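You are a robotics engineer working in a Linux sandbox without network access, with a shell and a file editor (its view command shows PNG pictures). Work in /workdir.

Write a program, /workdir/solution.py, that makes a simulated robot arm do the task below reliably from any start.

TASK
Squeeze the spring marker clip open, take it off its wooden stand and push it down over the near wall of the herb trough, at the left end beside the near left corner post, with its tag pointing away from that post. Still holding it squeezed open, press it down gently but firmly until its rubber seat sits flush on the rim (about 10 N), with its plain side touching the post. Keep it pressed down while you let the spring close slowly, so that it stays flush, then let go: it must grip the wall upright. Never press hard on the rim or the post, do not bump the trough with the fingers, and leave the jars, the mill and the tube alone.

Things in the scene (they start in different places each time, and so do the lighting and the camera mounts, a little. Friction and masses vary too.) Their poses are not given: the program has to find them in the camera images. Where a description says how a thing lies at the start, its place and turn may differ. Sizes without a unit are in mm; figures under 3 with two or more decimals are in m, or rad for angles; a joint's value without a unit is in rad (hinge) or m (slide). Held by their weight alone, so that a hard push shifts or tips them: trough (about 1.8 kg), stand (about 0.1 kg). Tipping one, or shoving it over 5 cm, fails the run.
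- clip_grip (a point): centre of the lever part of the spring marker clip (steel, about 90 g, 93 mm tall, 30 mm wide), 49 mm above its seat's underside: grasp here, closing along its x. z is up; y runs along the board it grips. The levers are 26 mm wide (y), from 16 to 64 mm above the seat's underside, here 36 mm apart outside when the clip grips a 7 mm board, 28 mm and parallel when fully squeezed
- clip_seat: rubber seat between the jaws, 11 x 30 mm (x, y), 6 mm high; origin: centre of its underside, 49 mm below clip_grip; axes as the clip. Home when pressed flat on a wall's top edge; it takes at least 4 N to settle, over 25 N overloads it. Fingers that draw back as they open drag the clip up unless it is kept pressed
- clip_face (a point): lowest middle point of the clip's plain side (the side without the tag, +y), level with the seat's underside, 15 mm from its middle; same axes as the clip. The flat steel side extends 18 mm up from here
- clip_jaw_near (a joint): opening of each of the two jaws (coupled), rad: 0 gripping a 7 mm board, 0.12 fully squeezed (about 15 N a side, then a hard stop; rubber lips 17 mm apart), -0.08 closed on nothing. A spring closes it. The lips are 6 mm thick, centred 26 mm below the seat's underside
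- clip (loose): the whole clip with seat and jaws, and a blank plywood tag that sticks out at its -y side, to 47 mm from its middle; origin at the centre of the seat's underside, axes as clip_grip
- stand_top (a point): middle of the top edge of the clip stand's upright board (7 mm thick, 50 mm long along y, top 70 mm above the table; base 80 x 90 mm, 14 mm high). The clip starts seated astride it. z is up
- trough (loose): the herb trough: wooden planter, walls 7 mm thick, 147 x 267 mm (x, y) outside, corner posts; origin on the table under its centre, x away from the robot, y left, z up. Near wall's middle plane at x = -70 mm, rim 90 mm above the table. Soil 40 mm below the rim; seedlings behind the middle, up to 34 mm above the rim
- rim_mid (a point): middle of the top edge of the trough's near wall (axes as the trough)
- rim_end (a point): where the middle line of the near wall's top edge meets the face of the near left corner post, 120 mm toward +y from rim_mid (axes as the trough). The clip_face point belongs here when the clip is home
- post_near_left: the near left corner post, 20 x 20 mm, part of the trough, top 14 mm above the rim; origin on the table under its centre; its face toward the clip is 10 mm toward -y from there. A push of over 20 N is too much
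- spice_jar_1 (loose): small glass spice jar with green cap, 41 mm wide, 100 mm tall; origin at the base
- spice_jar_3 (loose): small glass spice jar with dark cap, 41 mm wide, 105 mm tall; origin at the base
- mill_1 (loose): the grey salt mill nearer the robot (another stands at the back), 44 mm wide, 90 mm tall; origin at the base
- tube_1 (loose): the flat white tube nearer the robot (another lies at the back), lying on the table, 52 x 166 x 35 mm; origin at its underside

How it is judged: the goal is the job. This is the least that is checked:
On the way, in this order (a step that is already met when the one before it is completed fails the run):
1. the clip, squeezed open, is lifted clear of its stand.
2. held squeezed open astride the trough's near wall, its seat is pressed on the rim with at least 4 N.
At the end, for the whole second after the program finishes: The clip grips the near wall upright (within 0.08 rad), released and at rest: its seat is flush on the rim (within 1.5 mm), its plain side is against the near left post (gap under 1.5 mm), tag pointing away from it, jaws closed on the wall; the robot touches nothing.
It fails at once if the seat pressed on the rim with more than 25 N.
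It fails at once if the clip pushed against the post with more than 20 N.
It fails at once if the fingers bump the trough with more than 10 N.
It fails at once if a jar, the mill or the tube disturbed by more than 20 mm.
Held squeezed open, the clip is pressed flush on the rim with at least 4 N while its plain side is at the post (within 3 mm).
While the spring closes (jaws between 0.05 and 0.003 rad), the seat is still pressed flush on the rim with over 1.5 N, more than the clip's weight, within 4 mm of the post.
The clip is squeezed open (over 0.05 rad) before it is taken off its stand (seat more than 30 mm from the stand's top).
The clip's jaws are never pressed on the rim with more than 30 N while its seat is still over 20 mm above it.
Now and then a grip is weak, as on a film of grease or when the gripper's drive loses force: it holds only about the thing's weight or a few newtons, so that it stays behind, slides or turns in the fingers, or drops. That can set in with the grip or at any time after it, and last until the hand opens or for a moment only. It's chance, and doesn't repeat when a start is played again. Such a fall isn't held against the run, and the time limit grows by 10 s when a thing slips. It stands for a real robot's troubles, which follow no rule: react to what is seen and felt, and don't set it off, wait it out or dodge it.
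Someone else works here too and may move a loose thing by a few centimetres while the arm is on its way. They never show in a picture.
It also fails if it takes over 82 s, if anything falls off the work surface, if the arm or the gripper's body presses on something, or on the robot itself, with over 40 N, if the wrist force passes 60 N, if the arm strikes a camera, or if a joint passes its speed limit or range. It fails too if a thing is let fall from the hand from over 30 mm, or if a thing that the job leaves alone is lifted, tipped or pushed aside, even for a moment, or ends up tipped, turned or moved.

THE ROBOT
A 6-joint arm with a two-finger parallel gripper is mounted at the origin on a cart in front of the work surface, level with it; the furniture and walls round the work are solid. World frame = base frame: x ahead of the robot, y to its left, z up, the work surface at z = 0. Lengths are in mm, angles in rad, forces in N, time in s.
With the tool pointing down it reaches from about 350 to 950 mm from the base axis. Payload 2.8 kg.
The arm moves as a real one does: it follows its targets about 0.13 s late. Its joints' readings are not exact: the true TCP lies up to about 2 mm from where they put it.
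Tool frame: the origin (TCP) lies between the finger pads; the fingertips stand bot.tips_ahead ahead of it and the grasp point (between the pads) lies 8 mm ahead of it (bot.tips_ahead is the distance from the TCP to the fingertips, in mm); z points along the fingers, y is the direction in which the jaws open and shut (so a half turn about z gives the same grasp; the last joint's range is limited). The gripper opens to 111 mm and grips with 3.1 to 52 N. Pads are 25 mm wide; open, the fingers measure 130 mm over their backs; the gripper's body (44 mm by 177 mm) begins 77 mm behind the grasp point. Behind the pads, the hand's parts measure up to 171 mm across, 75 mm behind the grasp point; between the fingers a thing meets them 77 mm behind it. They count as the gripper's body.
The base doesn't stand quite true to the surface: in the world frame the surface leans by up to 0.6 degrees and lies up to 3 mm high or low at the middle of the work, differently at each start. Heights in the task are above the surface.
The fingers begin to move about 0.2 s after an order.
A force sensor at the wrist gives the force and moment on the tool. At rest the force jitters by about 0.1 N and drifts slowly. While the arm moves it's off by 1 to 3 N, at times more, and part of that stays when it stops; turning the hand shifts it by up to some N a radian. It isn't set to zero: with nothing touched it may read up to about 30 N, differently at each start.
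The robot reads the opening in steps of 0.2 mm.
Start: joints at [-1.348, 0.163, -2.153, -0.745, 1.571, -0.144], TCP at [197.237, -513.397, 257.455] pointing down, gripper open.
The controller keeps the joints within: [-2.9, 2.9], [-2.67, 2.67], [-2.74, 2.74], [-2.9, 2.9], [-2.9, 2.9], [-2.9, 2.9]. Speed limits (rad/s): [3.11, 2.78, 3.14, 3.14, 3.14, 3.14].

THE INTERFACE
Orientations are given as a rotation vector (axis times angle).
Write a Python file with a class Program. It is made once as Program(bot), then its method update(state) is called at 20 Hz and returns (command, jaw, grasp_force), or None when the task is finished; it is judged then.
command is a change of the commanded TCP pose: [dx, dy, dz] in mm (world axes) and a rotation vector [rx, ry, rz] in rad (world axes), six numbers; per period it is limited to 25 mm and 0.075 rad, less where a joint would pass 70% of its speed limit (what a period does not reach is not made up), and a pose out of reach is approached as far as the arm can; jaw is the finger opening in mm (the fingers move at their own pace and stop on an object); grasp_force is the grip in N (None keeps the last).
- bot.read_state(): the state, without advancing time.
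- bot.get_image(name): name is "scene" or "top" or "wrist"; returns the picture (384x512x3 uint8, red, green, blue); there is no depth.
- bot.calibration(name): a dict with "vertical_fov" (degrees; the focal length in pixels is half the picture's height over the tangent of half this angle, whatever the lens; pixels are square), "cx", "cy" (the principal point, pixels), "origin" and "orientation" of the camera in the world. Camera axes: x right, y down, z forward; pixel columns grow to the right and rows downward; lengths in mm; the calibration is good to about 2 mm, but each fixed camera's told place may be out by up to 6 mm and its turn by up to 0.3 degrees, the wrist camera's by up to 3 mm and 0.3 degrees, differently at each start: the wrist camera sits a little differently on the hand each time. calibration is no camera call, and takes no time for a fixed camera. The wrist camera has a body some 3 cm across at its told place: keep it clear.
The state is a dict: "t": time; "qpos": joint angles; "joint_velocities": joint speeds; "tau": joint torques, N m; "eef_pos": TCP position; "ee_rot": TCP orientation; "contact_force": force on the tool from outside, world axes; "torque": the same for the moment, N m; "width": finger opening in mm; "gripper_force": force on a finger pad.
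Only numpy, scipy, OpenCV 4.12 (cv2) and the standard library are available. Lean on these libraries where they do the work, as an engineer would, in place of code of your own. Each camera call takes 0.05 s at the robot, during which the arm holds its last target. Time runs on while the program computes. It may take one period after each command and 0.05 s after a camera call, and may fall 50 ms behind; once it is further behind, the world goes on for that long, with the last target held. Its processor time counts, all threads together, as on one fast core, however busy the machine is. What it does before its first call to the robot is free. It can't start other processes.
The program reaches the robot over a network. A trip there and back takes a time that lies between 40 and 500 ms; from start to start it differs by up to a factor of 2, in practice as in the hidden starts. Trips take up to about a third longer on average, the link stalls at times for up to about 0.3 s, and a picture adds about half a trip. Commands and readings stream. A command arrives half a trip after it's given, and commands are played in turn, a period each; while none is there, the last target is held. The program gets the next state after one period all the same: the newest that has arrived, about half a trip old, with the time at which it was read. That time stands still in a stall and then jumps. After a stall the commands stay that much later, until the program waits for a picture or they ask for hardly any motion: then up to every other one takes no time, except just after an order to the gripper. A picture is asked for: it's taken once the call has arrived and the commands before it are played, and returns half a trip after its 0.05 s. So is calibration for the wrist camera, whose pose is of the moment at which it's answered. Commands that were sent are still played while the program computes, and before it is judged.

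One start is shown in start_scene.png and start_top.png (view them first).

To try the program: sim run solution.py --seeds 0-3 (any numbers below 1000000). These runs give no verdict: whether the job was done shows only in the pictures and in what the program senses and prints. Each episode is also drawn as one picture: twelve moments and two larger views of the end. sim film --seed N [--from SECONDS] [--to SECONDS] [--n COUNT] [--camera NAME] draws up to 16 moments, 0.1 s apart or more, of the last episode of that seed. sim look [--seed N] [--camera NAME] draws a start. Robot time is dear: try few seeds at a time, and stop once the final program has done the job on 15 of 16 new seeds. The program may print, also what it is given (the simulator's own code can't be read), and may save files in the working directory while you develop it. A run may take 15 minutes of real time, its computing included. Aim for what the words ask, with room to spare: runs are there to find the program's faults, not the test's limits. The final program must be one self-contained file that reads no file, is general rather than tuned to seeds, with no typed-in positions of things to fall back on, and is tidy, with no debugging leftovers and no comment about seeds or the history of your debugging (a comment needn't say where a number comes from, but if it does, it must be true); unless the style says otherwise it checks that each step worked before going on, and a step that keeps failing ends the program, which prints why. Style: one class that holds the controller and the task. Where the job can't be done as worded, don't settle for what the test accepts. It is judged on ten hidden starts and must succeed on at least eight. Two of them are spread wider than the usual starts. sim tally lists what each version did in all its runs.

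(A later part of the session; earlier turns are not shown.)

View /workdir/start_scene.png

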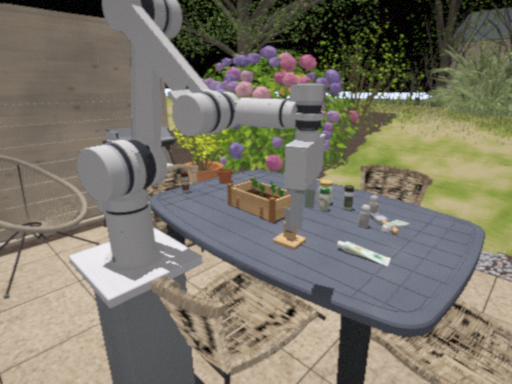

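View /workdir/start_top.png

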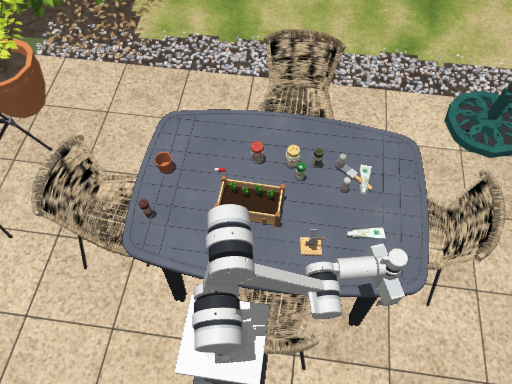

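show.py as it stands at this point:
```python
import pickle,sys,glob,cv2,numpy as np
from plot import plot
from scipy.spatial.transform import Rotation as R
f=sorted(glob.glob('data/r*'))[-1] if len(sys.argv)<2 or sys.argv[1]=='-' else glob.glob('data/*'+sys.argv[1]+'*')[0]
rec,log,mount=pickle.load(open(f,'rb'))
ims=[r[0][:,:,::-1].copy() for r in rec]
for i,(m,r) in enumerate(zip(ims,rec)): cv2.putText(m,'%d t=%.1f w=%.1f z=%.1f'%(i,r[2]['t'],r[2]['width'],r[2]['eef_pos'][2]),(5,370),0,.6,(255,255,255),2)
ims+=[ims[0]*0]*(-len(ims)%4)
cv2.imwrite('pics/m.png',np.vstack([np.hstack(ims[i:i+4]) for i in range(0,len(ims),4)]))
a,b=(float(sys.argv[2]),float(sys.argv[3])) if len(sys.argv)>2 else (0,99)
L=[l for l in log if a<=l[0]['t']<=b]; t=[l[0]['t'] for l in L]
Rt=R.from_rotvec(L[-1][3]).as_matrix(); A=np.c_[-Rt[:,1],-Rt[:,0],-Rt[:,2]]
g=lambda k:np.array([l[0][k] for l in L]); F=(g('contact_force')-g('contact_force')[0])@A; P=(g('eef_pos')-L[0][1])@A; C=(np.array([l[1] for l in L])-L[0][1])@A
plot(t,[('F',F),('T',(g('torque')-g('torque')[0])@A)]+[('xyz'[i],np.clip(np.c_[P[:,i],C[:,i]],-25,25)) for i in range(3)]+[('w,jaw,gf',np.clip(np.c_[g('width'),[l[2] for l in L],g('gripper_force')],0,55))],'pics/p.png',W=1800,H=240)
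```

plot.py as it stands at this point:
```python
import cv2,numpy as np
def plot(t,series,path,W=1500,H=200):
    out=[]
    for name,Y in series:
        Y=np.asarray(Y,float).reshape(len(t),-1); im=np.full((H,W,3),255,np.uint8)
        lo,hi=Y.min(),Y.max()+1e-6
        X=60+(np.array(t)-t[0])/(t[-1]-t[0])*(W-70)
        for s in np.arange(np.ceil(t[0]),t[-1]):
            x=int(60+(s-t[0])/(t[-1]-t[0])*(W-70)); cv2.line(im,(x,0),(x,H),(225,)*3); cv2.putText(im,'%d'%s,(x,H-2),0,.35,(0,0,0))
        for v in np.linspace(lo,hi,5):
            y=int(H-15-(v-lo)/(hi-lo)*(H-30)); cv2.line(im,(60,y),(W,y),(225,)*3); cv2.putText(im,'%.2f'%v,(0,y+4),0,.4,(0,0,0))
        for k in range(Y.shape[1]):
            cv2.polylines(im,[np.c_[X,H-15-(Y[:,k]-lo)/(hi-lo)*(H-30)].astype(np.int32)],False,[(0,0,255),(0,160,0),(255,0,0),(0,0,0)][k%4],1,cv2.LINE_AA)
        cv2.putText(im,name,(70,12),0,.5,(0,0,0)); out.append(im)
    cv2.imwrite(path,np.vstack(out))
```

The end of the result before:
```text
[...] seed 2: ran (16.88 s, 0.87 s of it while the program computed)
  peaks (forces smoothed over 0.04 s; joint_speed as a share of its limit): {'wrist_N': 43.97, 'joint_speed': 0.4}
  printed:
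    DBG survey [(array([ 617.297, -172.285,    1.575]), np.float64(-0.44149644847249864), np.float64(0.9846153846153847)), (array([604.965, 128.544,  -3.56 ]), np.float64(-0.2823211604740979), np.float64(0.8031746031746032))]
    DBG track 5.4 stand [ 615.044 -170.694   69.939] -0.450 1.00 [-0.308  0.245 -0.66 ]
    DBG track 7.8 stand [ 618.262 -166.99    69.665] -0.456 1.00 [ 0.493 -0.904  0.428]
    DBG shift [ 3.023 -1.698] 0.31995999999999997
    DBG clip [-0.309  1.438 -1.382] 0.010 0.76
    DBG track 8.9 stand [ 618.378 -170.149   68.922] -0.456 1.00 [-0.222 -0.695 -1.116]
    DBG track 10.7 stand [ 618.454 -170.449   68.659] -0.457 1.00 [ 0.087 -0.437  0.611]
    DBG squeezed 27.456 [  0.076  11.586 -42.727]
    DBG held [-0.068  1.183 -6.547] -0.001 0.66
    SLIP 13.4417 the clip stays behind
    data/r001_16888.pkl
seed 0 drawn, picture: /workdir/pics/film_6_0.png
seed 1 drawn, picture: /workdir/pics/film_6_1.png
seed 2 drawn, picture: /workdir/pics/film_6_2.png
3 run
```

```bash
cd /workdir; python3 show.py r001; cp pics/m.png pics/m1.png; python3 show.py r002 10.6 13.6; cp pics/p.png pics/p1.png; python3 show.py r002 20 33
```

View /workdir/pics/p1.png

View /workdir/pics/p.png

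View /workdir/pics/m.png

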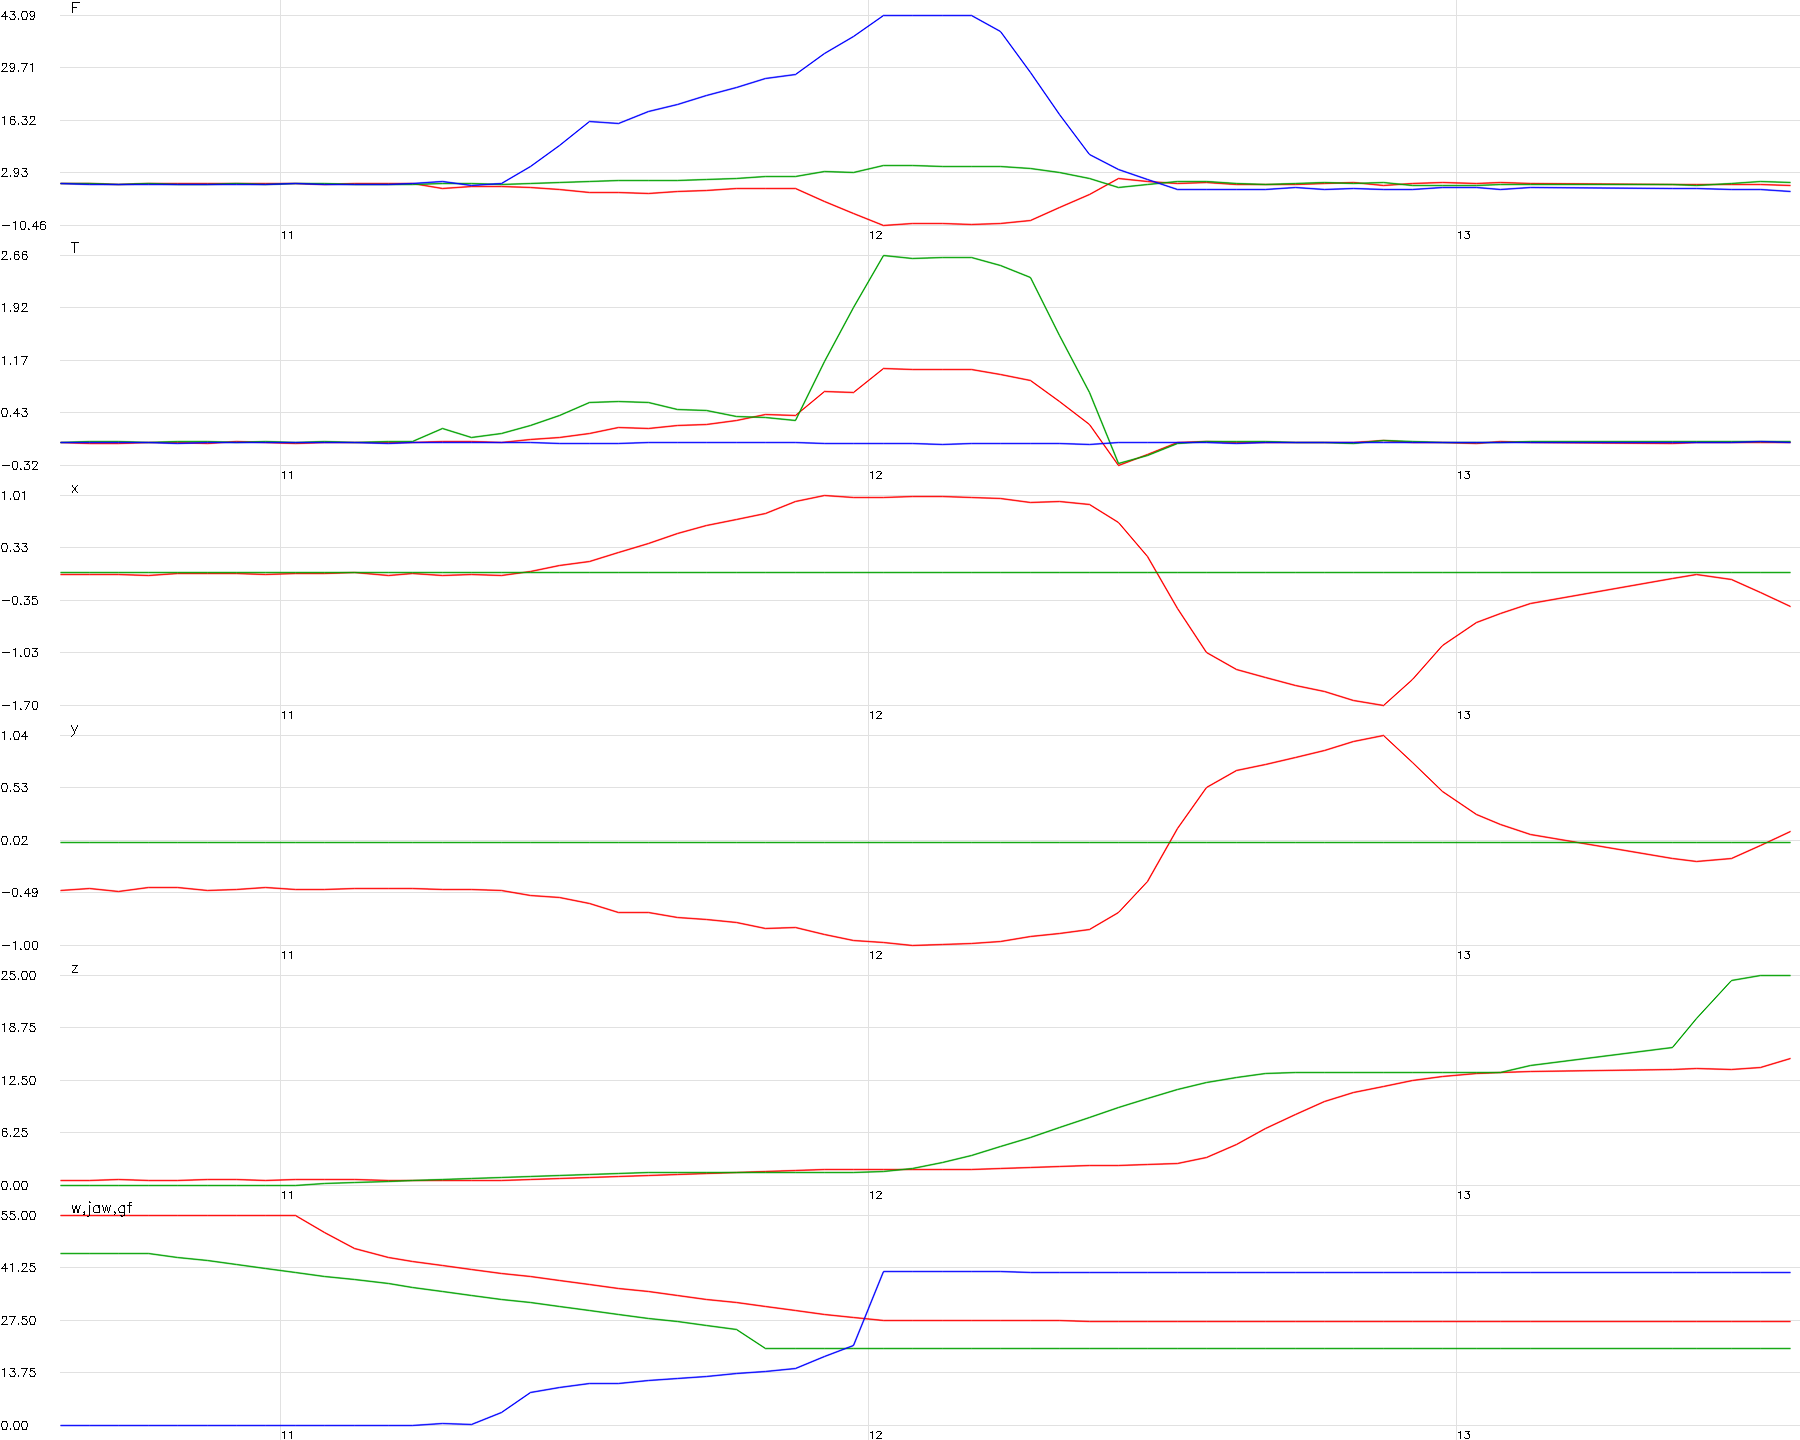

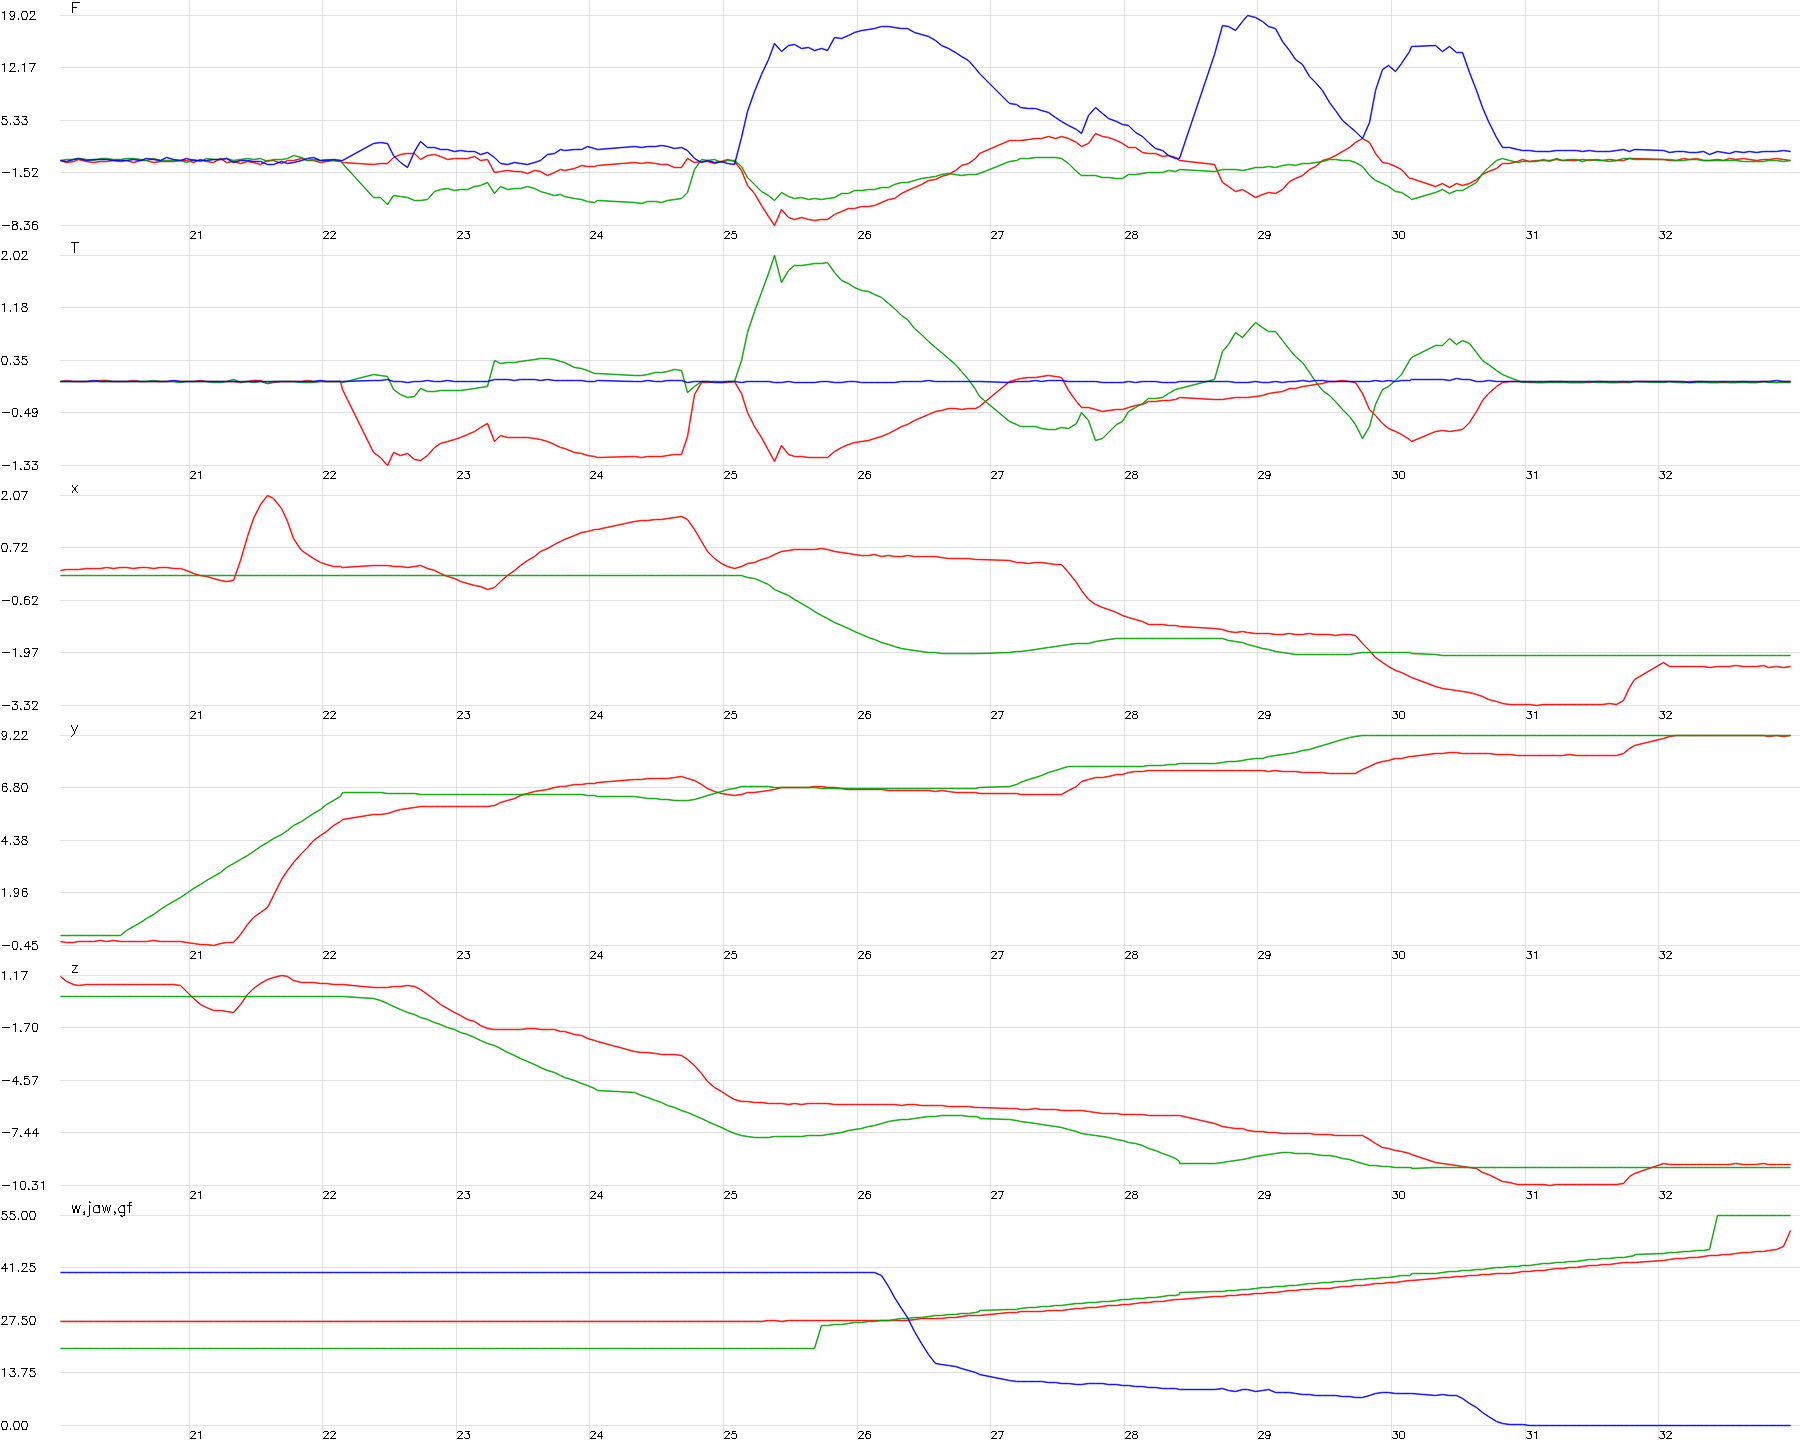

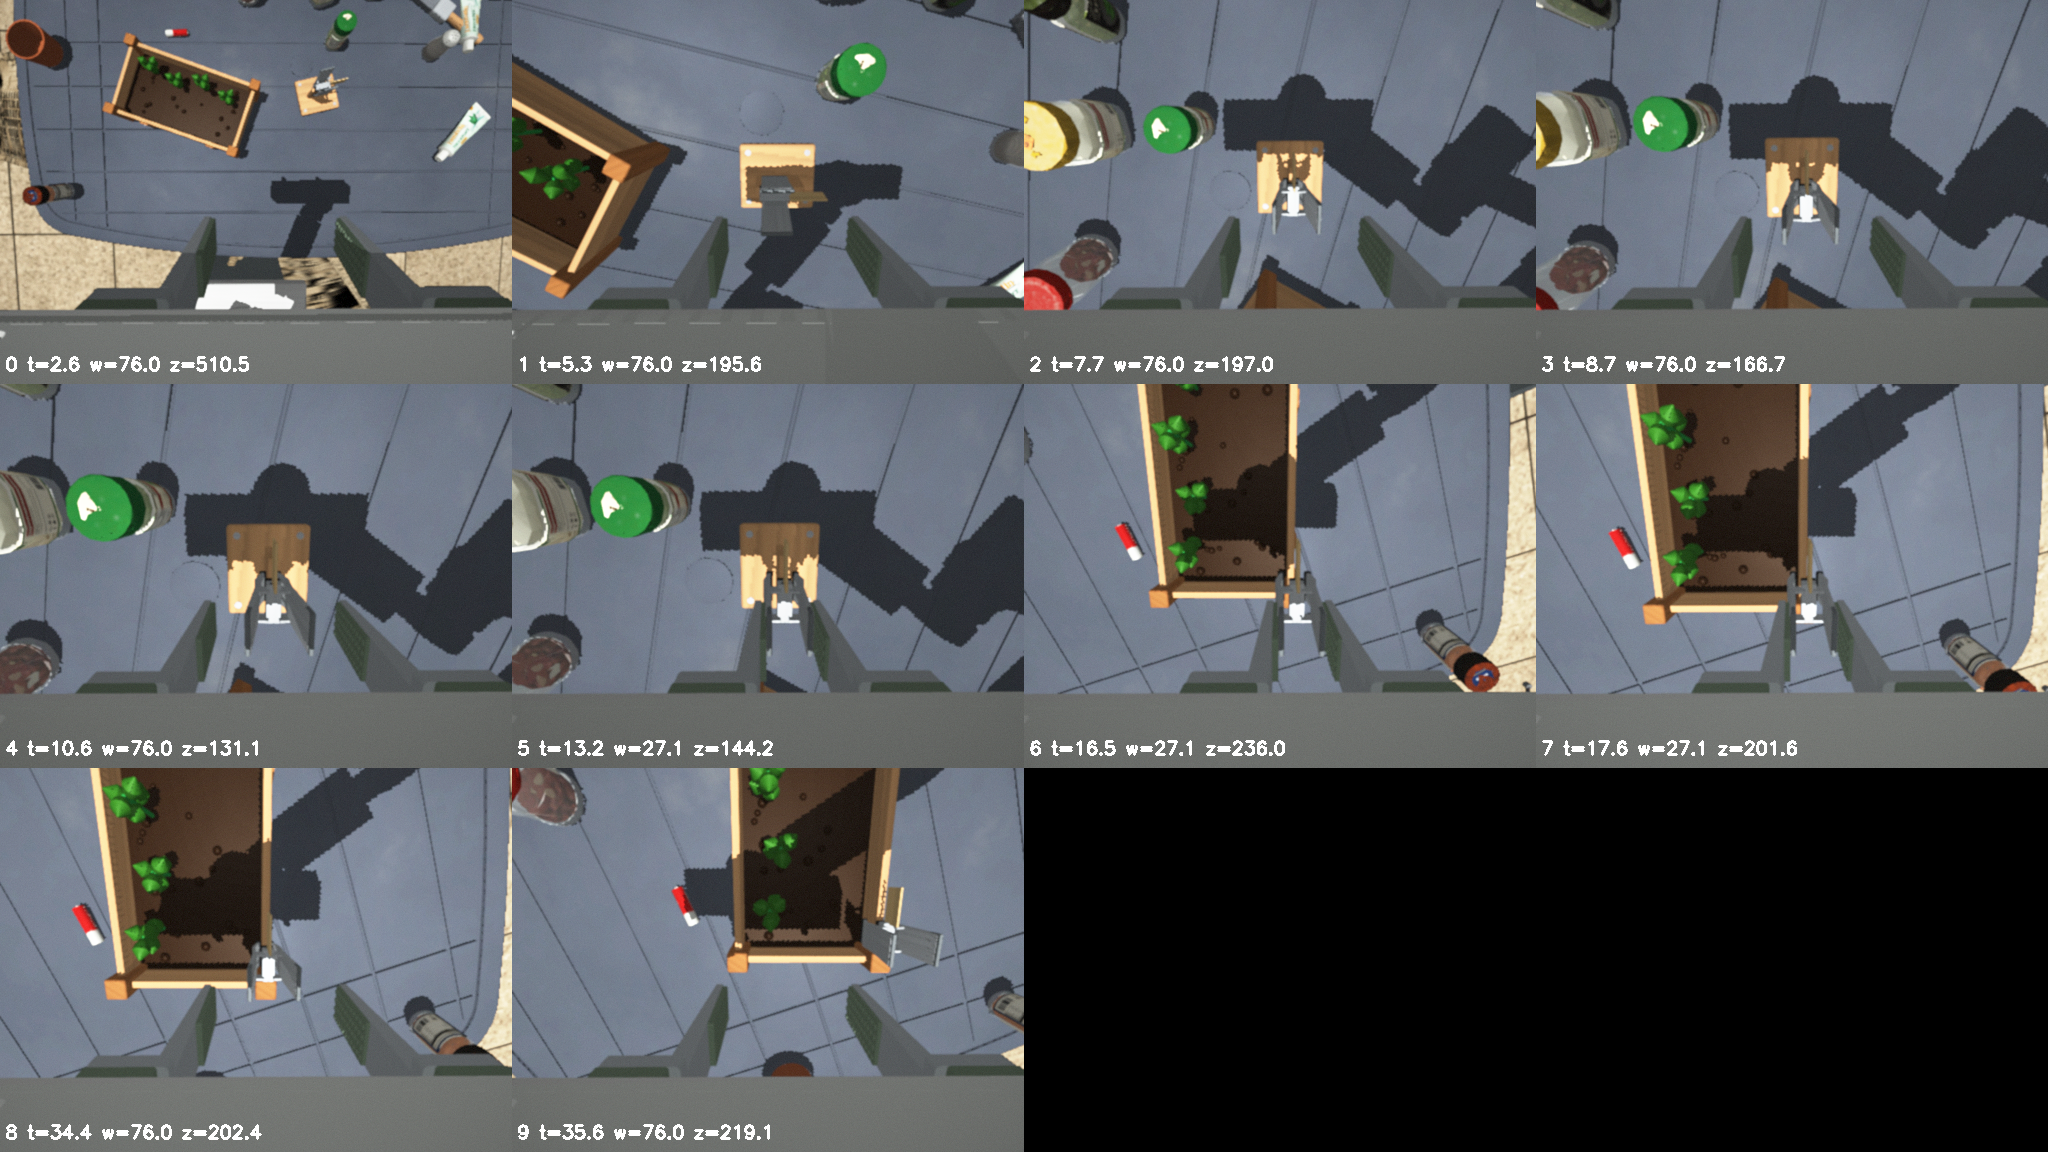

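```bash
cd /workdir; cat > kin.py <<'E'
import pickle,glob,sys,numpy as np
from plot import plot
from scipy.spatial.transform import Rotation as R
from scipy.optimize import least_squares
np.set_printoptions(precision=3,suppress=True,linewidth=170)
def feats(q):
    a=np.c_[q[:,1],q[:,1]-q[:,2],q[:,1]-q[:,2]+q[:,3]]
    return np.c_[np.ones(len(q)),np.sin(a),np.cos(a)]
log=pickle.load(open(glob.glob('data/r002*')[0],'rb'))[1][60:]
q=np.array([l[0]['qpos'] for l in log]);p=np.array([l[0]['eef_pos'] for l in log])
r=p[:,0]*np.cos(q[:,0])+p[:,1]*np.sin(q[:,0]);s=-p[:,0]*np.sin(q[:,0])+p[:,1]*np.cos(q[:,0])
C=np.linalg.lstsq(feats(q),np.c_[r,p[:,2]],rcond=1e-4)[0];S=np.median(s)
print(C.T,S,np.std(feats(q)@C-np.c_[r,p[:,2]],0),np.std((q[:,1]-q[:,2]+q[:,3])[100:]))
def fk(q):
    r,z=(feats(q[None])@C)[0];return np.array([r*np.cos(q[0])-S*np.sin(q[0]),r*np.sin(q[0])+S*np.cos(q[0]),z,600*(q[1]-q[2]+q[3]-np.pi/2)])
log=pickle.load(open(glob.glob('data/'+sys.argv[1]+'*')[0],'rb'))[1]
L=[l for l in log if float(sys.argv[2])<l[0]['t']<float(sys.argv[3])];t=[l[0]['t'] for l in L]
Q=np.array([l[0]['qpos'][:4] for l in L]);e0=fk(Q[0])[:3]-L[0][0]['eef_pos']
QC=np.array([least_squares(lambda x:fk(x)-np.r_[l[1]+e0,0],l[0]['qpos'][:4]).x for l in L])
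g=lambda k:np.array([l[0][k] for l in L])
ser=[('F',g('contact_force')-g('contact_force')[0])]
for j in range(4): ser+=[('q%d mrad'%(j+1),1e3*(np.c_[Q[:,j],QC[:,j]]-Q[0,j])),('tau',g('tau')[:,j])]
plot(t,ser,'pics/p.png',W=1800,H=190)
E
python3 kin.py r002 20 33
```

View /workdir/pics/p.png

```text
[[106.1   416.812 352.191 109.079   1.307  -1.987 212.531]
 [ 49.066  -1.779  -3.687  45.195 412.673 355.14  220.75 ]] 78.95073016421202 [0.012 0.029] 0.002986299702015681
```

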